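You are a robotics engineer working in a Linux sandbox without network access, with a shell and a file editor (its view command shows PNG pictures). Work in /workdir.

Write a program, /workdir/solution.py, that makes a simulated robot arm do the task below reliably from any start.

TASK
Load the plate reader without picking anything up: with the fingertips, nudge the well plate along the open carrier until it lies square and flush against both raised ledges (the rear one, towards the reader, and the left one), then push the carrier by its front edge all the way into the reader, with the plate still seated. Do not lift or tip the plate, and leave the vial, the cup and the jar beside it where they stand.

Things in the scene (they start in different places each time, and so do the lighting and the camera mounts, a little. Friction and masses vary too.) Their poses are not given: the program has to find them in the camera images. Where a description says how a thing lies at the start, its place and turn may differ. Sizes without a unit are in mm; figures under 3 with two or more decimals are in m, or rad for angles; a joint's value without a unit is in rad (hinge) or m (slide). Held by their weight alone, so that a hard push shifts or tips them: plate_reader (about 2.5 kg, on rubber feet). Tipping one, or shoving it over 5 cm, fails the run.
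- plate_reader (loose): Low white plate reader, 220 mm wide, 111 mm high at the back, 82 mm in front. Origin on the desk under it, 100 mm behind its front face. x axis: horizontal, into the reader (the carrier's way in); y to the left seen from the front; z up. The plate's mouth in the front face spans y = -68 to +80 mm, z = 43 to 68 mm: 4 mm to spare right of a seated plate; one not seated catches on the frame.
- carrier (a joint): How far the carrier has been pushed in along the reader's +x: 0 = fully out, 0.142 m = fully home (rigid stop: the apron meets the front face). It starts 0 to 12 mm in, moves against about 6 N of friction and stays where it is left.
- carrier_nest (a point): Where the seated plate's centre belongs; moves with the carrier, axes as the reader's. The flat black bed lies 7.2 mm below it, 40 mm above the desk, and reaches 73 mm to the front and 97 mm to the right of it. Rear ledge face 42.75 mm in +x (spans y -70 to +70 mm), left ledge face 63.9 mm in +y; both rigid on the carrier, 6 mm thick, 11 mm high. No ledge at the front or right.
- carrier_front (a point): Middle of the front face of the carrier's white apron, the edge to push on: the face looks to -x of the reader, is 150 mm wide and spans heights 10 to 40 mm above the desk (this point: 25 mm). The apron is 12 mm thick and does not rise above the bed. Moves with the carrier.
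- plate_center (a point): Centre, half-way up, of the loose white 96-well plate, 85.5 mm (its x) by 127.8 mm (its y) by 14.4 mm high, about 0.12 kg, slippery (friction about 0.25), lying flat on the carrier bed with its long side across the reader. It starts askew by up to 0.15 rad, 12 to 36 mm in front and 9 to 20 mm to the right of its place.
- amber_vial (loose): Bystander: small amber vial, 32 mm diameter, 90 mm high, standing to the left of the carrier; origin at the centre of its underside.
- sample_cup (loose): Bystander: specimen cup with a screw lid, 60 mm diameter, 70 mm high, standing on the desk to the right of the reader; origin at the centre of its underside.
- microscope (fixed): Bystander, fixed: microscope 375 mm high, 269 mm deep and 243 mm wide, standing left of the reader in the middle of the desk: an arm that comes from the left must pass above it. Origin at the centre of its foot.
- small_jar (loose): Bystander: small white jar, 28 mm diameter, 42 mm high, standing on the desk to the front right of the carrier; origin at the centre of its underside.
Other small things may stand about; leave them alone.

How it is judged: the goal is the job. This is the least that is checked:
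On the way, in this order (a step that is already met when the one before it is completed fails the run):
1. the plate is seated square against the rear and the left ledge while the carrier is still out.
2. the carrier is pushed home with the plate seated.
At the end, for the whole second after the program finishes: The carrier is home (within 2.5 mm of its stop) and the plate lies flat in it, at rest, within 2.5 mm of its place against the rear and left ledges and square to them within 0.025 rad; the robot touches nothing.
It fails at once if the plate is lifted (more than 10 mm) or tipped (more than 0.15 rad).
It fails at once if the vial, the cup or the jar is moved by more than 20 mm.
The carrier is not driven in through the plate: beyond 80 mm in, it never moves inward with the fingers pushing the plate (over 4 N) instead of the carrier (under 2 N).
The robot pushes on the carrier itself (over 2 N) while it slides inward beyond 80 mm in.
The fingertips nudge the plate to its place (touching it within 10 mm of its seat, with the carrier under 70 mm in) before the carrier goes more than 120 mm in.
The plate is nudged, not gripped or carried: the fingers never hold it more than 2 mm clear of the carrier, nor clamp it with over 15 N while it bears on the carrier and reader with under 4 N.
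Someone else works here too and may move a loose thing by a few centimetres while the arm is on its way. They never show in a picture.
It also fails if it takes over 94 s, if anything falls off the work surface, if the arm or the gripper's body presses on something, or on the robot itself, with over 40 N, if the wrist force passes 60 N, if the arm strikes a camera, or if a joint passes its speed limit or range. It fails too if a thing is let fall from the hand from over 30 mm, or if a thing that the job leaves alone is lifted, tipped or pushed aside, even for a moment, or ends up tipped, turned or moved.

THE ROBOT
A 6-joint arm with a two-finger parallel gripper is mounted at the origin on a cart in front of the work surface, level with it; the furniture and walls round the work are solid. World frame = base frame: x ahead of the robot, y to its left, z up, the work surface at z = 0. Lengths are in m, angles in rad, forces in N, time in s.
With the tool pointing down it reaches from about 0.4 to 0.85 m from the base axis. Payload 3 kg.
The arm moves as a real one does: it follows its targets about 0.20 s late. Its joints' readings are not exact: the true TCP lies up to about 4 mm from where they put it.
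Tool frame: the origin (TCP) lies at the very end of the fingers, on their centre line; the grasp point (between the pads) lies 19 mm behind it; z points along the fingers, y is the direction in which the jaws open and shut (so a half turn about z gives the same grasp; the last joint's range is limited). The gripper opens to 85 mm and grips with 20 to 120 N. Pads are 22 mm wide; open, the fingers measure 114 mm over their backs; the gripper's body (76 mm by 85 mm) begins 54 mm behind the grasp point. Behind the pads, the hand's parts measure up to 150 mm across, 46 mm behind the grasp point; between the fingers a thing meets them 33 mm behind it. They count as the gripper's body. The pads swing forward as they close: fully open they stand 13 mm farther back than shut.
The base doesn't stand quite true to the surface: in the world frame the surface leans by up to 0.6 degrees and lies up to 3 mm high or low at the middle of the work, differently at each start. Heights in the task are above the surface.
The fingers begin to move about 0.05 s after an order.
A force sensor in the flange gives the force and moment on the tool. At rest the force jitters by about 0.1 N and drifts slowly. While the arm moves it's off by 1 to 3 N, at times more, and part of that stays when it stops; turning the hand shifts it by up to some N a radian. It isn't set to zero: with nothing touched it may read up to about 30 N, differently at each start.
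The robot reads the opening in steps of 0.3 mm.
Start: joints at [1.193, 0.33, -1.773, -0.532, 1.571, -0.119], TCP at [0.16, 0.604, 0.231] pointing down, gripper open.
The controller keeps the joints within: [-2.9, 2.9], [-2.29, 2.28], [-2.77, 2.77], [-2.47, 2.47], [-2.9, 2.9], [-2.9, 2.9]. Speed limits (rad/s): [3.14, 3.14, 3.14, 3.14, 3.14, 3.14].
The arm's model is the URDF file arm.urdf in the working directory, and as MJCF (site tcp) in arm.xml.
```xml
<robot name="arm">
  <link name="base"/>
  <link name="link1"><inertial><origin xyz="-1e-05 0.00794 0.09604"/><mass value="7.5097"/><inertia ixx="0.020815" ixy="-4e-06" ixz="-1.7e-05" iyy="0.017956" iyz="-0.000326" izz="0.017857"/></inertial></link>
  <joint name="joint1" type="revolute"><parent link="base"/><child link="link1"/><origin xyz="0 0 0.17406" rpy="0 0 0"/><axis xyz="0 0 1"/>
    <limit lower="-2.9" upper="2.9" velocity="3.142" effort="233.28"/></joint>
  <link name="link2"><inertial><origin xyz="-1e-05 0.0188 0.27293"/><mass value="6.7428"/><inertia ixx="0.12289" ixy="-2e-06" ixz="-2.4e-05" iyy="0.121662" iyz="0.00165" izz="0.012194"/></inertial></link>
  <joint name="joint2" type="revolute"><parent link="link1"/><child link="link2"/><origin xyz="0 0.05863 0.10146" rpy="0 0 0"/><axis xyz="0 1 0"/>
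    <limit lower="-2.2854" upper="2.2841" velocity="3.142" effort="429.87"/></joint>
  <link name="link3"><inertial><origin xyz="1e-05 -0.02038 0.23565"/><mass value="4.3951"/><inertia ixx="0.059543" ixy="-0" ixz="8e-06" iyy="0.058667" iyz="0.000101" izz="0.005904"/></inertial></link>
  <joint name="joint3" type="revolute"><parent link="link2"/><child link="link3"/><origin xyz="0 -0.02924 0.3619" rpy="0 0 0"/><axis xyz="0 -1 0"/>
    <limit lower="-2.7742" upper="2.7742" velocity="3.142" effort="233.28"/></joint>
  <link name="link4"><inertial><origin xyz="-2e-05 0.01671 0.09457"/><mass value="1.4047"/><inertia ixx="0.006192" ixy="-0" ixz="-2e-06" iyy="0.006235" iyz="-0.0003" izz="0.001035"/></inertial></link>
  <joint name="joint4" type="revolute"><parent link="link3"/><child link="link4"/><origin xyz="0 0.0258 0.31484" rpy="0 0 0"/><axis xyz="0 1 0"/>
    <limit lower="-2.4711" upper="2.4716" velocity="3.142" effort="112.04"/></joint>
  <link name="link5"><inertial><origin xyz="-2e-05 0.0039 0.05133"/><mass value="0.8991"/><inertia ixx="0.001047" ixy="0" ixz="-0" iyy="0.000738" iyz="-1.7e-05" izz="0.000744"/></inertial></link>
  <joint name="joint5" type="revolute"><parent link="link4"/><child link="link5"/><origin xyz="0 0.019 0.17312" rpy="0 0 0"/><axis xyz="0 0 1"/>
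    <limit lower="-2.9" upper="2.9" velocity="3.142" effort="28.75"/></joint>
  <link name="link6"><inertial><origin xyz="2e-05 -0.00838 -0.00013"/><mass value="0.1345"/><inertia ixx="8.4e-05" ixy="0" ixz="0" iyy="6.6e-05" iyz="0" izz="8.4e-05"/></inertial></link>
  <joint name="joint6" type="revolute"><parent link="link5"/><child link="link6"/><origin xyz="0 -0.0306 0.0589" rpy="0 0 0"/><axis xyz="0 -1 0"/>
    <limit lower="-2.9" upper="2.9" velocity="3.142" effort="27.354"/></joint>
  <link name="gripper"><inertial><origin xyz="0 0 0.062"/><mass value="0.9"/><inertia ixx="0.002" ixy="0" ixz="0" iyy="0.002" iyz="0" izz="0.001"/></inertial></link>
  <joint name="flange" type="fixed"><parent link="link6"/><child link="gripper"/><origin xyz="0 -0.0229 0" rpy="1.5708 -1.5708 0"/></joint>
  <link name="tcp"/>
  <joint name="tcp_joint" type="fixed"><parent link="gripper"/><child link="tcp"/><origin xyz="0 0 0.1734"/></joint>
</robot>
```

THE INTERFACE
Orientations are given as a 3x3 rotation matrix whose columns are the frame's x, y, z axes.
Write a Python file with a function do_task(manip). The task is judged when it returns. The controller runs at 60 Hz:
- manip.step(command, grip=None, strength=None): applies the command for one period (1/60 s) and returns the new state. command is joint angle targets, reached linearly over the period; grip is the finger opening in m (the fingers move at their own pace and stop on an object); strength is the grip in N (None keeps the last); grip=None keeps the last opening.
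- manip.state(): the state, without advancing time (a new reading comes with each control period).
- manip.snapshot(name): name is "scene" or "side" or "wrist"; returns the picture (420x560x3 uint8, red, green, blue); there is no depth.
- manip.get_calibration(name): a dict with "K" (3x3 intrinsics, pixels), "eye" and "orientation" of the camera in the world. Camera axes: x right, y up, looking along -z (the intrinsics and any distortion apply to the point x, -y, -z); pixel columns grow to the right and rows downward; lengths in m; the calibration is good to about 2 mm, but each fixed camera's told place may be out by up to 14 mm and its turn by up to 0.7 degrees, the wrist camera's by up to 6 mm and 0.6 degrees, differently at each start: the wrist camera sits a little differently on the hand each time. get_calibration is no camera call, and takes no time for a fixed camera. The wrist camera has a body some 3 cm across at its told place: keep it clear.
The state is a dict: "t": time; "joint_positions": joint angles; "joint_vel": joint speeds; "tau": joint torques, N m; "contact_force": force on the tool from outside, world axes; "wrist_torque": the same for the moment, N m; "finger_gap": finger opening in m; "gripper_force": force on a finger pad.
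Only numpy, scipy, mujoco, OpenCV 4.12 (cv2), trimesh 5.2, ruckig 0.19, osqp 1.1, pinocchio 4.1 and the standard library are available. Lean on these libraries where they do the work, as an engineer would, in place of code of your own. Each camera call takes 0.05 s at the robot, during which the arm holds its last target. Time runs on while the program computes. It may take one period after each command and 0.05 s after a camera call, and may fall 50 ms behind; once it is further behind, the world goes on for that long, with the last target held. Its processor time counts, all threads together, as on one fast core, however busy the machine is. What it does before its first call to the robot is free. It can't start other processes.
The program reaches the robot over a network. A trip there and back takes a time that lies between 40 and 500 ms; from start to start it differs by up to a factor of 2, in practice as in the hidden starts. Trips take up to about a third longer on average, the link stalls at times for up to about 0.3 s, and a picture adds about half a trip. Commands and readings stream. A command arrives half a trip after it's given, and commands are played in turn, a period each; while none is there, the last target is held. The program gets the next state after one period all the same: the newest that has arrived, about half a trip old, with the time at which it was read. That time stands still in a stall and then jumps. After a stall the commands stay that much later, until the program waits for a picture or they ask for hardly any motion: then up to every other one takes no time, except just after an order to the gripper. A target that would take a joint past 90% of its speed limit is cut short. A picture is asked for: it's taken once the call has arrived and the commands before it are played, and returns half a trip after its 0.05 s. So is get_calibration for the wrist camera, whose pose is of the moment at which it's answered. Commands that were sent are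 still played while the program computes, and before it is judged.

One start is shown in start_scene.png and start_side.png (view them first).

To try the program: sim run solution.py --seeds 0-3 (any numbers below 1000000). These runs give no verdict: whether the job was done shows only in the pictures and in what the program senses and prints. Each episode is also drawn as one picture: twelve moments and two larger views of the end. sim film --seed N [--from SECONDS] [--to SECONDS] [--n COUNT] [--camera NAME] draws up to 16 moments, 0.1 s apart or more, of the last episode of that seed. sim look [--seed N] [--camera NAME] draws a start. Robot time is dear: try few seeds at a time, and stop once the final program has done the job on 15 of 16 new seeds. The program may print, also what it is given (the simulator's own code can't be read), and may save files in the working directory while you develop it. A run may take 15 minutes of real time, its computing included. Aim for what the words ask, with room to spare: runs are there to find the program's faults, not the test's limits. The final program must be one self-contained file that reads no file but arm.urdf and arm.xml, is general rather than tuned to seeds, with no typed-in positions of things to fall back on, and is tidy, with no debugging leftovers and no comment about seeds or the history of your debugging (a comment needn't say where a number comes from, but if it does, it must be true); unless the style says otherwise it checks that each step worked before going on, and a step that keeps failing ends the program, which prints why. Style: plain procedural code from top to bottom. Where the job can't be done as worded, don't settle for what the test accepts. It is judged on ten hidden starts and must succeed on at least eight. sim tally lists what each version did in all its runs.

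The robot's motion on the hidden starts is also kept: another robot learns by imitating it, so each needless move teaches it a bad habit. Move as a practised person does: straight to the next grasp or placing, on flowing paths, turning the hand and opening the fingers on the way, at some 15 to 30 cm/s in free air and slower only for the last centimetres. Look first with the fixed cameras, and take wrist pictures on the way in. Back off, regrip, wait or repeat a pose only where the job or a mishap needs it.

View /workdir/start_scene.png

View /workdir/start_side.png

```bash
cd /workdir; ls -la; cat arm.xml; sim --help; nproc
```

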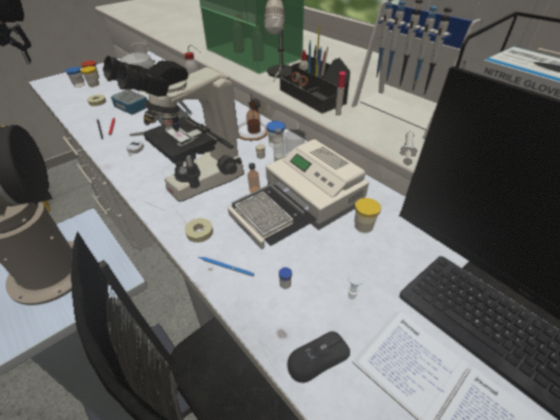

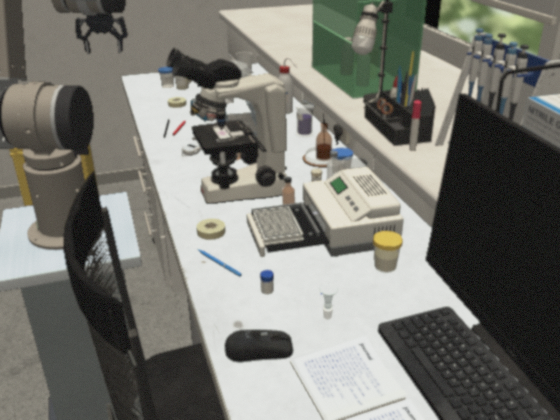

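```text
total 716
drwxr-xr-x  3 agent agent   4096 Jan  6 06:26 .
drwxr-xr-x 23 root  root    4096 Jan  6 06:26 ..
-rw-r--r--  1 agent agent   3056 Jan  1  1970 arm.urdf
-rw-r--r--  1 agent agent   2090 Jan  1  1970 arm.xml
drwxr-xr-x  2 agent agent   4096 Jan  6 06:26 pics
-rw-r--r--  1 agent agent 335010 Jan  1  1970 start_scene.png
-rw-r--r--  1 agent agent 373080 Jan  1  1970 start_side.png
<mujoco model="arm">
  <compiler angle="radian" eulerseq="XYZ"/>
  <worldbody>
    <body name="link1" pos="0 0 0.17406" euler="0 0 0">
      <joint name="joint1" axis="0 0 1" range="-2.9 2.9" armature="1.48"/>
      <inertial pos="-1e-05 0.00794 0.09604" mass="7.5097" fullinertia="0.020815 0.017956 0.017857 -4e-06 -1.7e-05 -0.000326"/>
      <body name="link2" pos="0 0.05863 0.10146" euler="0 0 0">
        <joint name="joint2" axis="0 1 0" range="-2.2854 2.2841" armature="2.89"/>
        <inertial pos="-1e-05 0.0188 0.27293" mass="6.7428" fullinertia="0.12289 0.121662 0.012194 -2e-06 -2.4e-05 0.00165"/>
        <body name="link3" pos="0 -0.02924 0.3619" euler="0 0 0">
          <joint name="joint3" axis="0 -1 0" range="-2.7742 2.7742" armature="1.11"/>
          <inertial pos="1e-05 -0.02038 0.23565" mass="4.3951" fullinertia="0.059543 0.058667 0.005904 -0 8e-06 0.000101"/>
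          <body name="link4" pos="0 0.0258 0.31484" euler="0 0 0">
            <joint name="joint4" axis="0 1 0" range="-2.4711 2.4716" armature="0.72"/>
            <inertial pos="-2e-05 0.01671 0.09457" mass="1.4047" fullinertia="0.006192 0.006235 0.001035 -0 -2e-06 -0.0003"/>
            <body name="link5" pos="0 0.019 0.17312" euler="0 0 0">
              <joint name="joint5" axis="0 0 1" range="-2.9 2.9" armature="0.153"/>
              <inertial pos="-2e-05 0.0039 0.05133" mass="0.8991" fullinertia="0.001047 0.000738 0.000744 0 -0 -1.7e-05"/>
              <body name="link6" pos="0 -0.0306 0.0589" euler="0 0 0">
                <joint name="joint6" axis="0 -1 0" range="-2.9 2.9" armature="0.136"/>
                <inertial pos="2e-05 -0.00838 -0.00013" mass="0.1345" fullinertia="8.4e-05 6.6e-05 8.4e-05 0 0 0"/>
                <body name="gripper" pos="0 -0.0229 0" euler="1.5708 -1.5708 0">
                  <inertial pos="0 0 0.062" mass="0.9" diaginertia="0.002 0.002 0.001"/>
                  <site name="tcp" pos="0 0 0.1734"/>
                </body>
              </body>
            </body>
          </body>
        </body>
      </body>
    </body>
  </worldbody>
</mujoco>usage: sim [-h] {run,look,film,tally} ...

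positional arguments:
  {run,look,film,tally}

options:
  -h, --help            show this help message and exit
4
```

```bash
cd /workdir; for c in run look film tally; do sim $c --help; done; ls pics; cat > probe.py <<'E'
import numpy as np, cv2, pickle, os, time
def do_task(manip):
    d={}
    s=manip.state(); print(s)
    for n in ("scene","side","wrist"):
        d[n]=(manip.snapshot(n),manip.get_calibration(n)); print(n,d[n][1], manip.state()['t'])
    d['s']=s
    os.makedirs('data',exist_ok=True)
    pickle.dump(d,open('data/probe_%d.pkl'%int(time.time()*1000),'wb'))
E
time sim run probe.py --seeds 0-1
```

```text
usage: sim run [-h] [--seeds SEEDS] [--film] program

positional arguments:
  program

options:
  -h, --help     show this help message and exit
  --seeds SEEDS
  --film
usage: sim look [-h] [--seed SEED] [--camera CAMERA]

options:
  -h, --help       show this help message and exit
  --seed SEED
  --camera CAMERA
usage: sim film [-h] [--seed SEED] [--from START] [--to STOP] [--n N]
                [--camera CAMERA]

options:
  -h, --help       show this help message and exit
  --seed SEED
  --from START
  --to STOP
  --n N
  --camera CAMERA
usage: sim tally [-h] [program]

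positional arguments:
  program

options:
  -h, --help  show this help message and exit
seed 0: ran (3.29 s)
  peaks (forces smoothed over 0.04 s; joint_speed as a share of its limit): {'wrist_N': 0.02, 'joint_speed': 0.0}
  printed:
    {'t': 0.0, 'joint_positions': array([ 1.19301204,  0.33038504, -1.77327635, -0.53167143,  1.5708004 ,
           -0.1190043 ]), 'joint_vel': array([ 2.28918475e-04, -3.26632368e-04, -3.45068941e-04, -1.47842717e-05,
           -3.33496449e-04, -6.43684930e-05]), 'tau': array([-2.81406636e-02, -4.97307141e+01,  2.29078424e+01, -5.65589917e+00,
           -6.78758946e-03,  1.02243285e-02]), 'contact_force': array([  6.43063075,  12.2242121 , -20.46691347]), 'wrist_torque': array([ 0.31943453, -0.3913154 , -0.1328521 ]), 'gripper_force': 0.0, 'finger_gap': 0.08532}
    scene {'K': array([[350.34867005,   0.        , 278.96312689],
           [  0.        , 350.34867005, 212.17708235],
           [  0.        ,   0.        ,   1.        ]]), 'eye': array([ 0.08669175, -0.70949516,  0.6344364 ]), 'orientation': array([[ 0.75000319,  0.4689373 , -0.46646867],
           [-0.66051916,  0.49391121, -0.56547869],
           [-0.03477995,  0.73222232,  0.68017706]])} 0.375
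    side {'K': array([[601.97776058,   0.        , 289.63507032],
           [  0.        , 601.97776058, 214.73590748],
           [  0.        ,   0.        ,   1.        ]]), 'eye': array([ 0.10382754, -1.31520521,  0.68706429]), 'orientation': array([[ 0.93827674,  0.18913104, -0.28959664],
           [-0.34464125,  0.44025373, -0.82909533],
           [-0.02931167,  0.87772781,  0.47826219]])} 0.9583
    wrist {'K': array([[348.39087524,   0.        , 277.8942337 ],
           [  0.        , 348.39087524, 210.37873953],
           [  0.        ,   0.        ,   1.        ]]), 'eye': array([0.16395836, 0.68661071, 0.3729217 ]), 'orientation': array([[ 9.66936644e-01,  2.42237576e-01,  7.97150146e-02],
           [-2.55015066e-01,  9.17351191e-01,  3.05669935e-01],
           [ 9.18080432e-04, -3.15891991e-01,  9.48794713e-01]])} 1.8333
seed 1: ran (3.18 s)
  peaks (forces smoothed over 0.04 s; joint_speed as a share of its limit): {'wrist_N': 0.02, 'joint_speed': 0.0}
  printed:
    {'t': 0.0, 'joint_positions': array([ 1.19314382,  0.33038631, -1.77328057, -0.53167292,  1.57080205,
           -0.11899895]), 'joint_vel': array([-0.00036923,  0.00012647, -0.00011234,  0.00042073,  0.00088772,
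            0.00022446]), 'tau': array([-3.06593950e-01, -4.94828311e+01,  2.80842283e+01, -5.65896114e+00,
            1.63973341e-02,  2.38241796e-02]), 'contact_force': array([  1.78296333, -11.75027938,  -5.28027628]), 'wrist_torque': array([-0.13145091,  0.03936895, -0.12475261]), 'gripper_force': 0.0, 'finger_gap': 0.08532}
    scene {'K': array([[350.34867005,   0.        , 278.96312689],
           [  0.        , 350.34867005, 212.17708235],
           [  0.        ,   0.        ,   1.        ]]), 'eye': array([ 0.11143797, -0.68488967,  0.63271853]), 'orientation': array([[ 0.75427318,  0.45171201, -0.4764748 ],
           [-0.656483  ,  0.50771066, -0.55790677],
           [-0.01010185,  0.73361172,  0.67949378]])} 0.3583
    side {'K': array([[601.97776058,   0.        , 289.63507032],
           [  0.        , 601.97776058, 214.73590748],
           [  0.        ,   0.        ,   1.        ]]), 'eye': array([ 0.12745027, -1.3068114 ,  0.7180884 ]), 'orientation': array([[ 0.94256518,  0.18838303, -0.27583096],
           [-0.33345129,  0.48241858, -0.80998923],
           [-0.01952225,  0.85544383,  0.51752752]])} 0.85
    wrist {'K': array([[348.39087524,   0.        , 277.8942337 ],
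           [  0.        , 348.39087524, 210.37873953],
           [  0.        ,   0.        ,   1.        ]]), 'eye': array([0.16386727, 0.68663226, 0.37292112]), 'orientation': array([[ 9.66969610e-01,  2.42118522e-01,  7.96768088e-02],
           [-2.54890039e-01,  9.17382233e-01,  3.05681053e-01],
           [ 9.16956096e-04, -3.15893114e-01,  9.48794340e-01]])} 1.7333
2 run

real	0m15.856s
user	0m0.035s
sys	0m0.000s
```

```bash
cd /workdir; ls pics data; for s in 2 3 4 5 6 7; do sim look --seed $s --camera scene; sim look --seed $s --camera side; done; ls pics; python -c "import matplotlib; print('mpl')"
```

```text
data:
probe_1799216811129.pkl
probe_1799216811731.pkl

pics:
picture: /workdir/pics/look_1.png
picture: /workdir/pics/look_2.png
picture: /workdir/pics/look_3.png
picture: /workdir/pics/look_4.png
picture: /workdir/pics/look_5.png
picture: /workdir/pics/look_6.png
picture: /workdir/pics/look_7.png
picture: /workdir/pics/look_8.png
picture: /workdir/pics/look_9.png
picture: /workdir/pics/look_10.png
picture: /workdir/pics/look_11.png
picture: /workdir/pics/look_12.png
look_1.png
look_10.png
look_11.png
look_12.png
look_2.png
look_3.png
look_4.png
look_5.png
look_6.png
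look_7.png
look_8.png
look_9.png
Traceback (most recent call last):
  File "<string>", line 1, in <module>
    import matplotlib; print('mpl')
    ^^^^^^^^^^^^^^^^^
ModuleNotFoundError: No module named 'matplotlib'
```

```bash
cd /workdir; cat > m.py <<'E'
import cv2,numpy as np
ims=[cv2.imread(f'pics/look_{i}.png') for i in range(1,13)]
print(ims[0].shape)
cv2.imwrite('a.png',np.vstack([np.hstack(ims[0:6:2]),np.hstack(ims[6::2])]))
cv2.imwrite('b.png',np.vstack([np.hstack(ims[1:6:2]),np.hstack(ims[7::2])]))
a=cv2.imread('start_scene.png')[120:280,200:400];b=cv2.imread('start_side.png')[140:300,220:420]
cv2.imwrite('c.png',cv2.resize(np.hstack([a,b]),None,fx=4,fy=4,interpolation=cv2.INTER_CUBIC))
E
python m.py
```

View /workdir/a.png

View /workdir/b.png

View /workdir/c.png

```text
(420, 560, 3)
```

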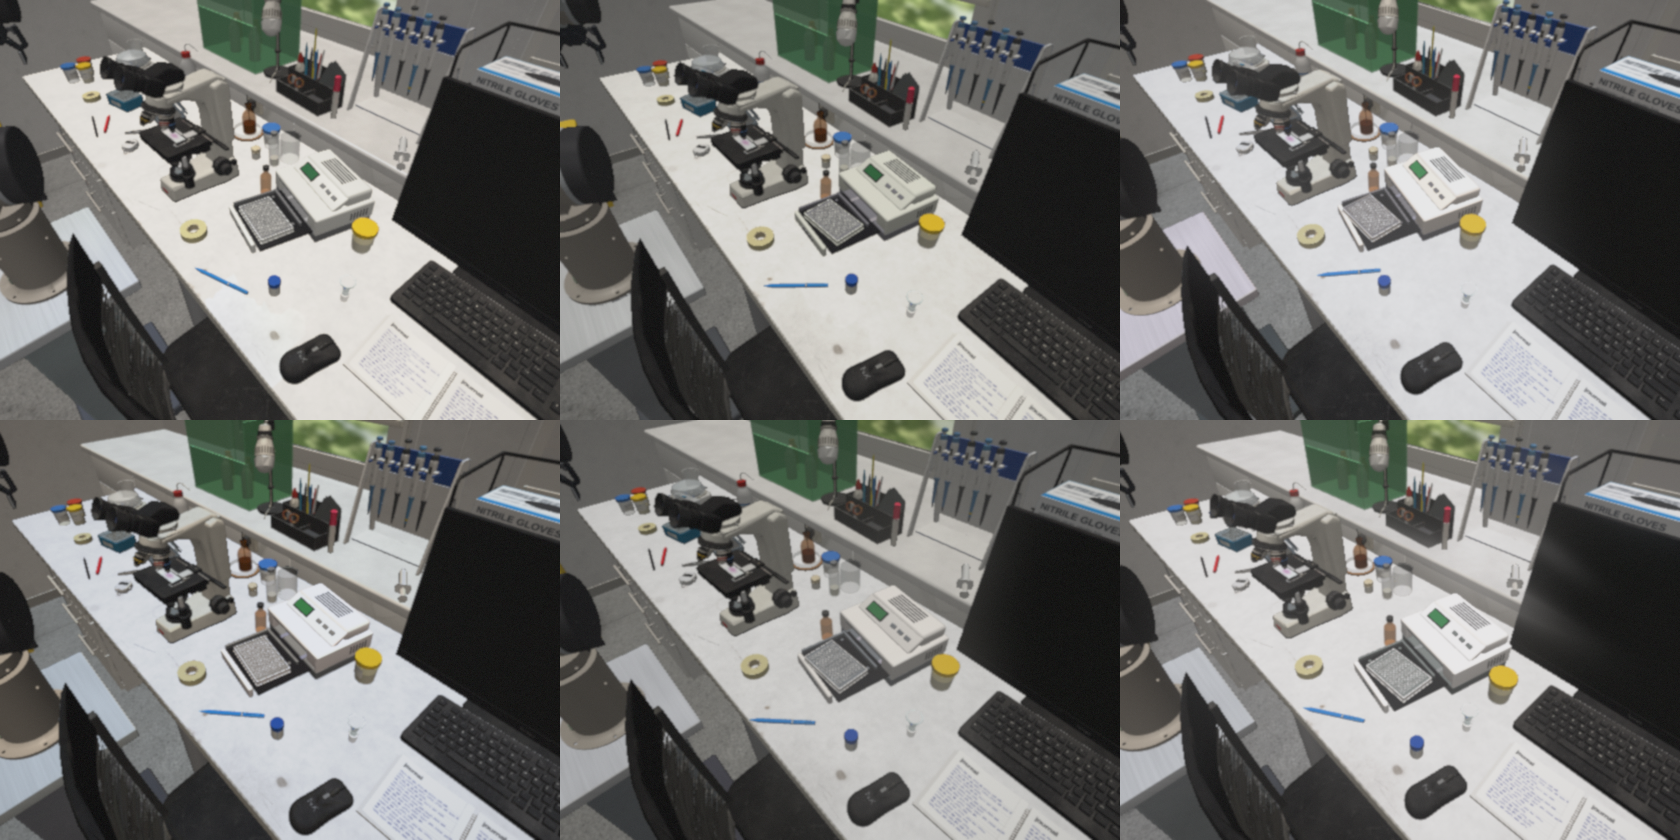

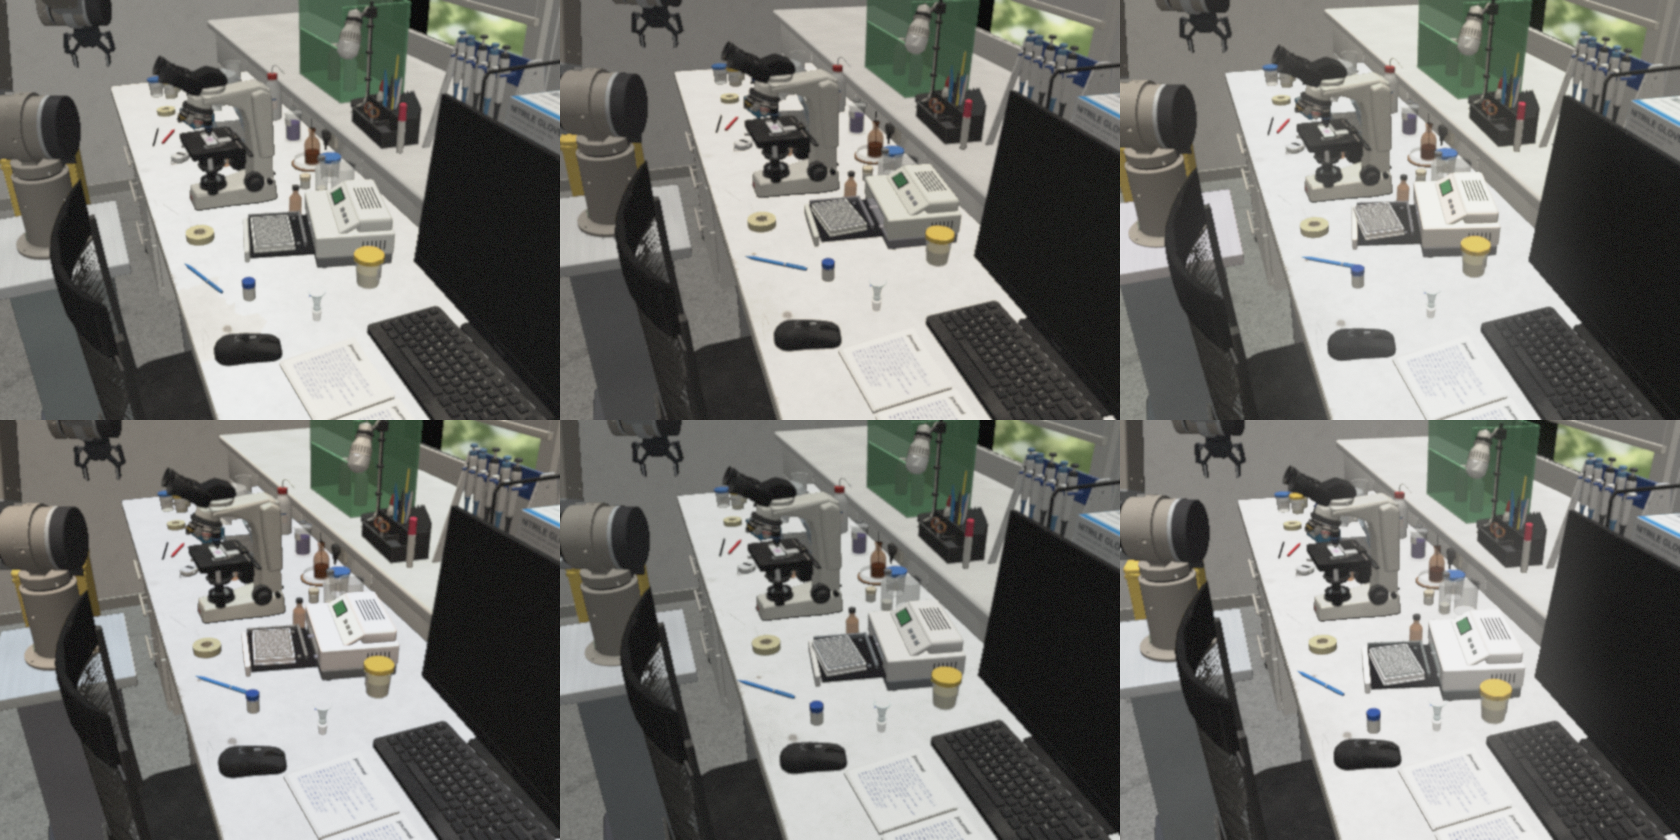

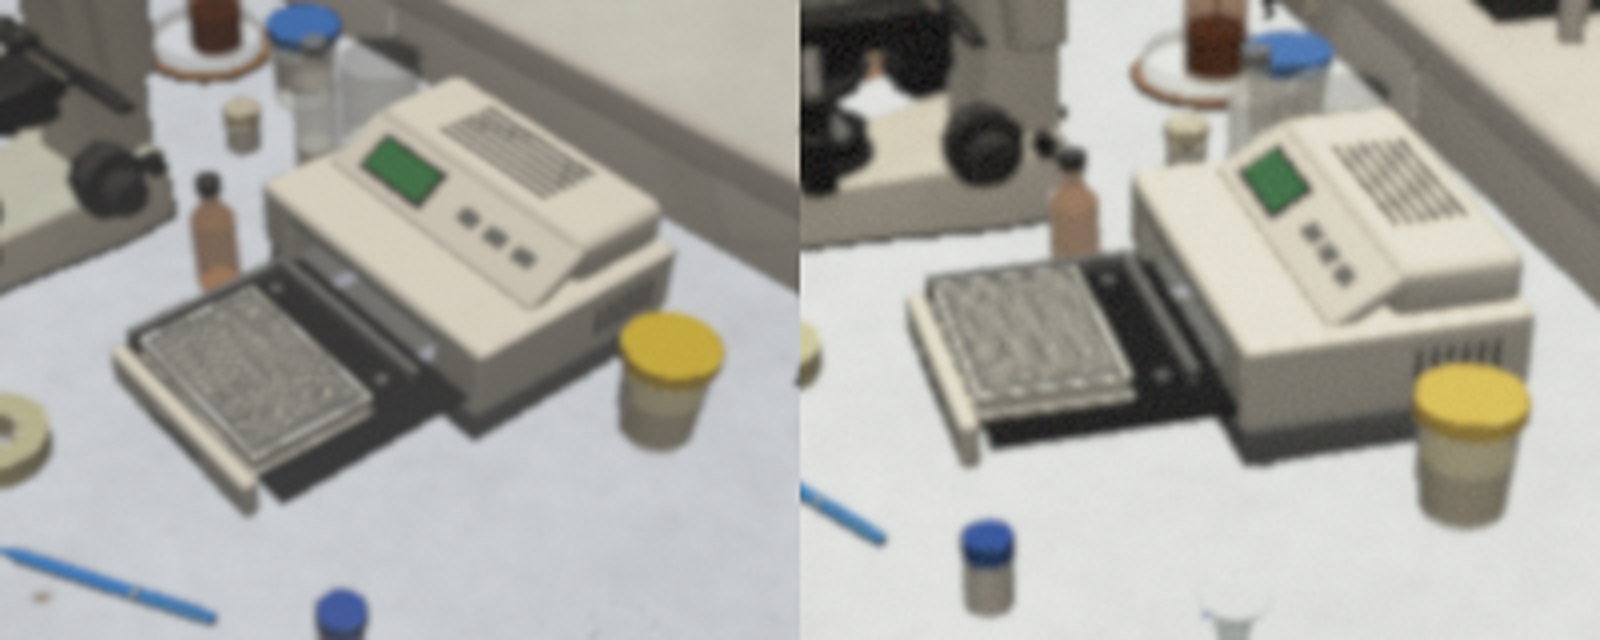

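```bash
cd /workdir; cat > u.py <<'E'
import cv2,numpy as np,pickle,glob
def proj(c,P):
    p=(np.asarray(P)-c['eye'])@c['orientation']; K=c['K']
    return np.stack([K[0,2]+K[0,0]*p[...,0]/-p[...,2],K[1,2]+K[1,1]*p[...,1]/p[...,2]],-1)
def ray(c,uv):
    K=c['K'];return c['orientation']@np.array([(uv[0]-K[0,2])/K[0,0],-(uv[1]-K[1,2])/K[1,1],-1])
def tri(cs,uvs):
    A=0;b=0
    for c,uv in zip(cs,uvs):
        d=ray(c,uv);d/=np.linalg.norm(d);M=np.eye(3)-np.outer(d,d);A=A+M;b=b+M@c['eye']
    return np.linalg.solve(A,b)
def top(im,c,z,xr,yr,res):
    xs=np.arange(xr[1],xr[0],-res);ys=np.arange(yr[1],yr[0],-res)
    X,Y=np.meshgrid(xs,ys,indexing='ij');uv=proj(c,np.stack([X,Y,X*0+z],-1)).astype('f4')
    return cv2.remap(im,uv[...,0],uv[...,1],cv2.INTER_CUBIC)
E
cat > m.py <<'E'
from u import *
import mujoco
d=pickle.load(open(sorted(glob.glob('data/probe*'))[0],'rb'))
o=[]
for n in('scene','side'):
    t=top(d[n][0],d[n][1],0.04,(0.2,0.95),(-0.6,0.3),0.00125)[...,::-1].copy()
    for x in np.arange(.2,.95,.1): cv2.putText(t,'%.1f'%x,(0,int((.95-x)/.00125)),0,.5,(0,0,255))
    for y in np.arange(-.6,.3,.1): cv2.putText(t,'|%.1f'%y,(int((.3-y)/.00125),15),0,.5,(0,0,255))
    o.append(t)
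cv2.imwrite('a.png',np.hstack(o)); cv2.imwrite('b.png',np.hstack([d[n][0][...,::-1] for n in ('scene','side','wrist')]))
m=mujoco.MjModel.from_xml_path('arm.xml');D=mujoco.MjData(m);D.qpos[:]=d['s']['joint_positions'];mujoco.mj_kinematics(m,D)
R=D.site_xmat[0].reshape(3,3);p=D.site_xpos[0];c=d['wrist'][1]
print(R,p,R.T@(c['eye']-p),R.T@c['orientation'])
E
python m.py
```

View /workdir/a.png

View /workdir/b.png

```text
[[ 2.55782414e-01  9.66734272e-01 -4.50483599e-04]
 [ 9.66733647e-01 -2.55782766e-01 -1.11018841e-03]
 [-1.18848312e-03 -1.51530982e-04 -9.99999282e-01]] [0.15977983 0.60398352 0.23072845] [ 0.08077583 -0.0172102  -0.14228616] [[ 9.21955408e-04  9.49169366e-01  3.14764460e-01]
 [ 9.99999003e-01 -5.38424566e-04 -1.30541544e-03]
 [-1.06958342e-03  3.14765350e-01 -9.49168916e-01]]
```

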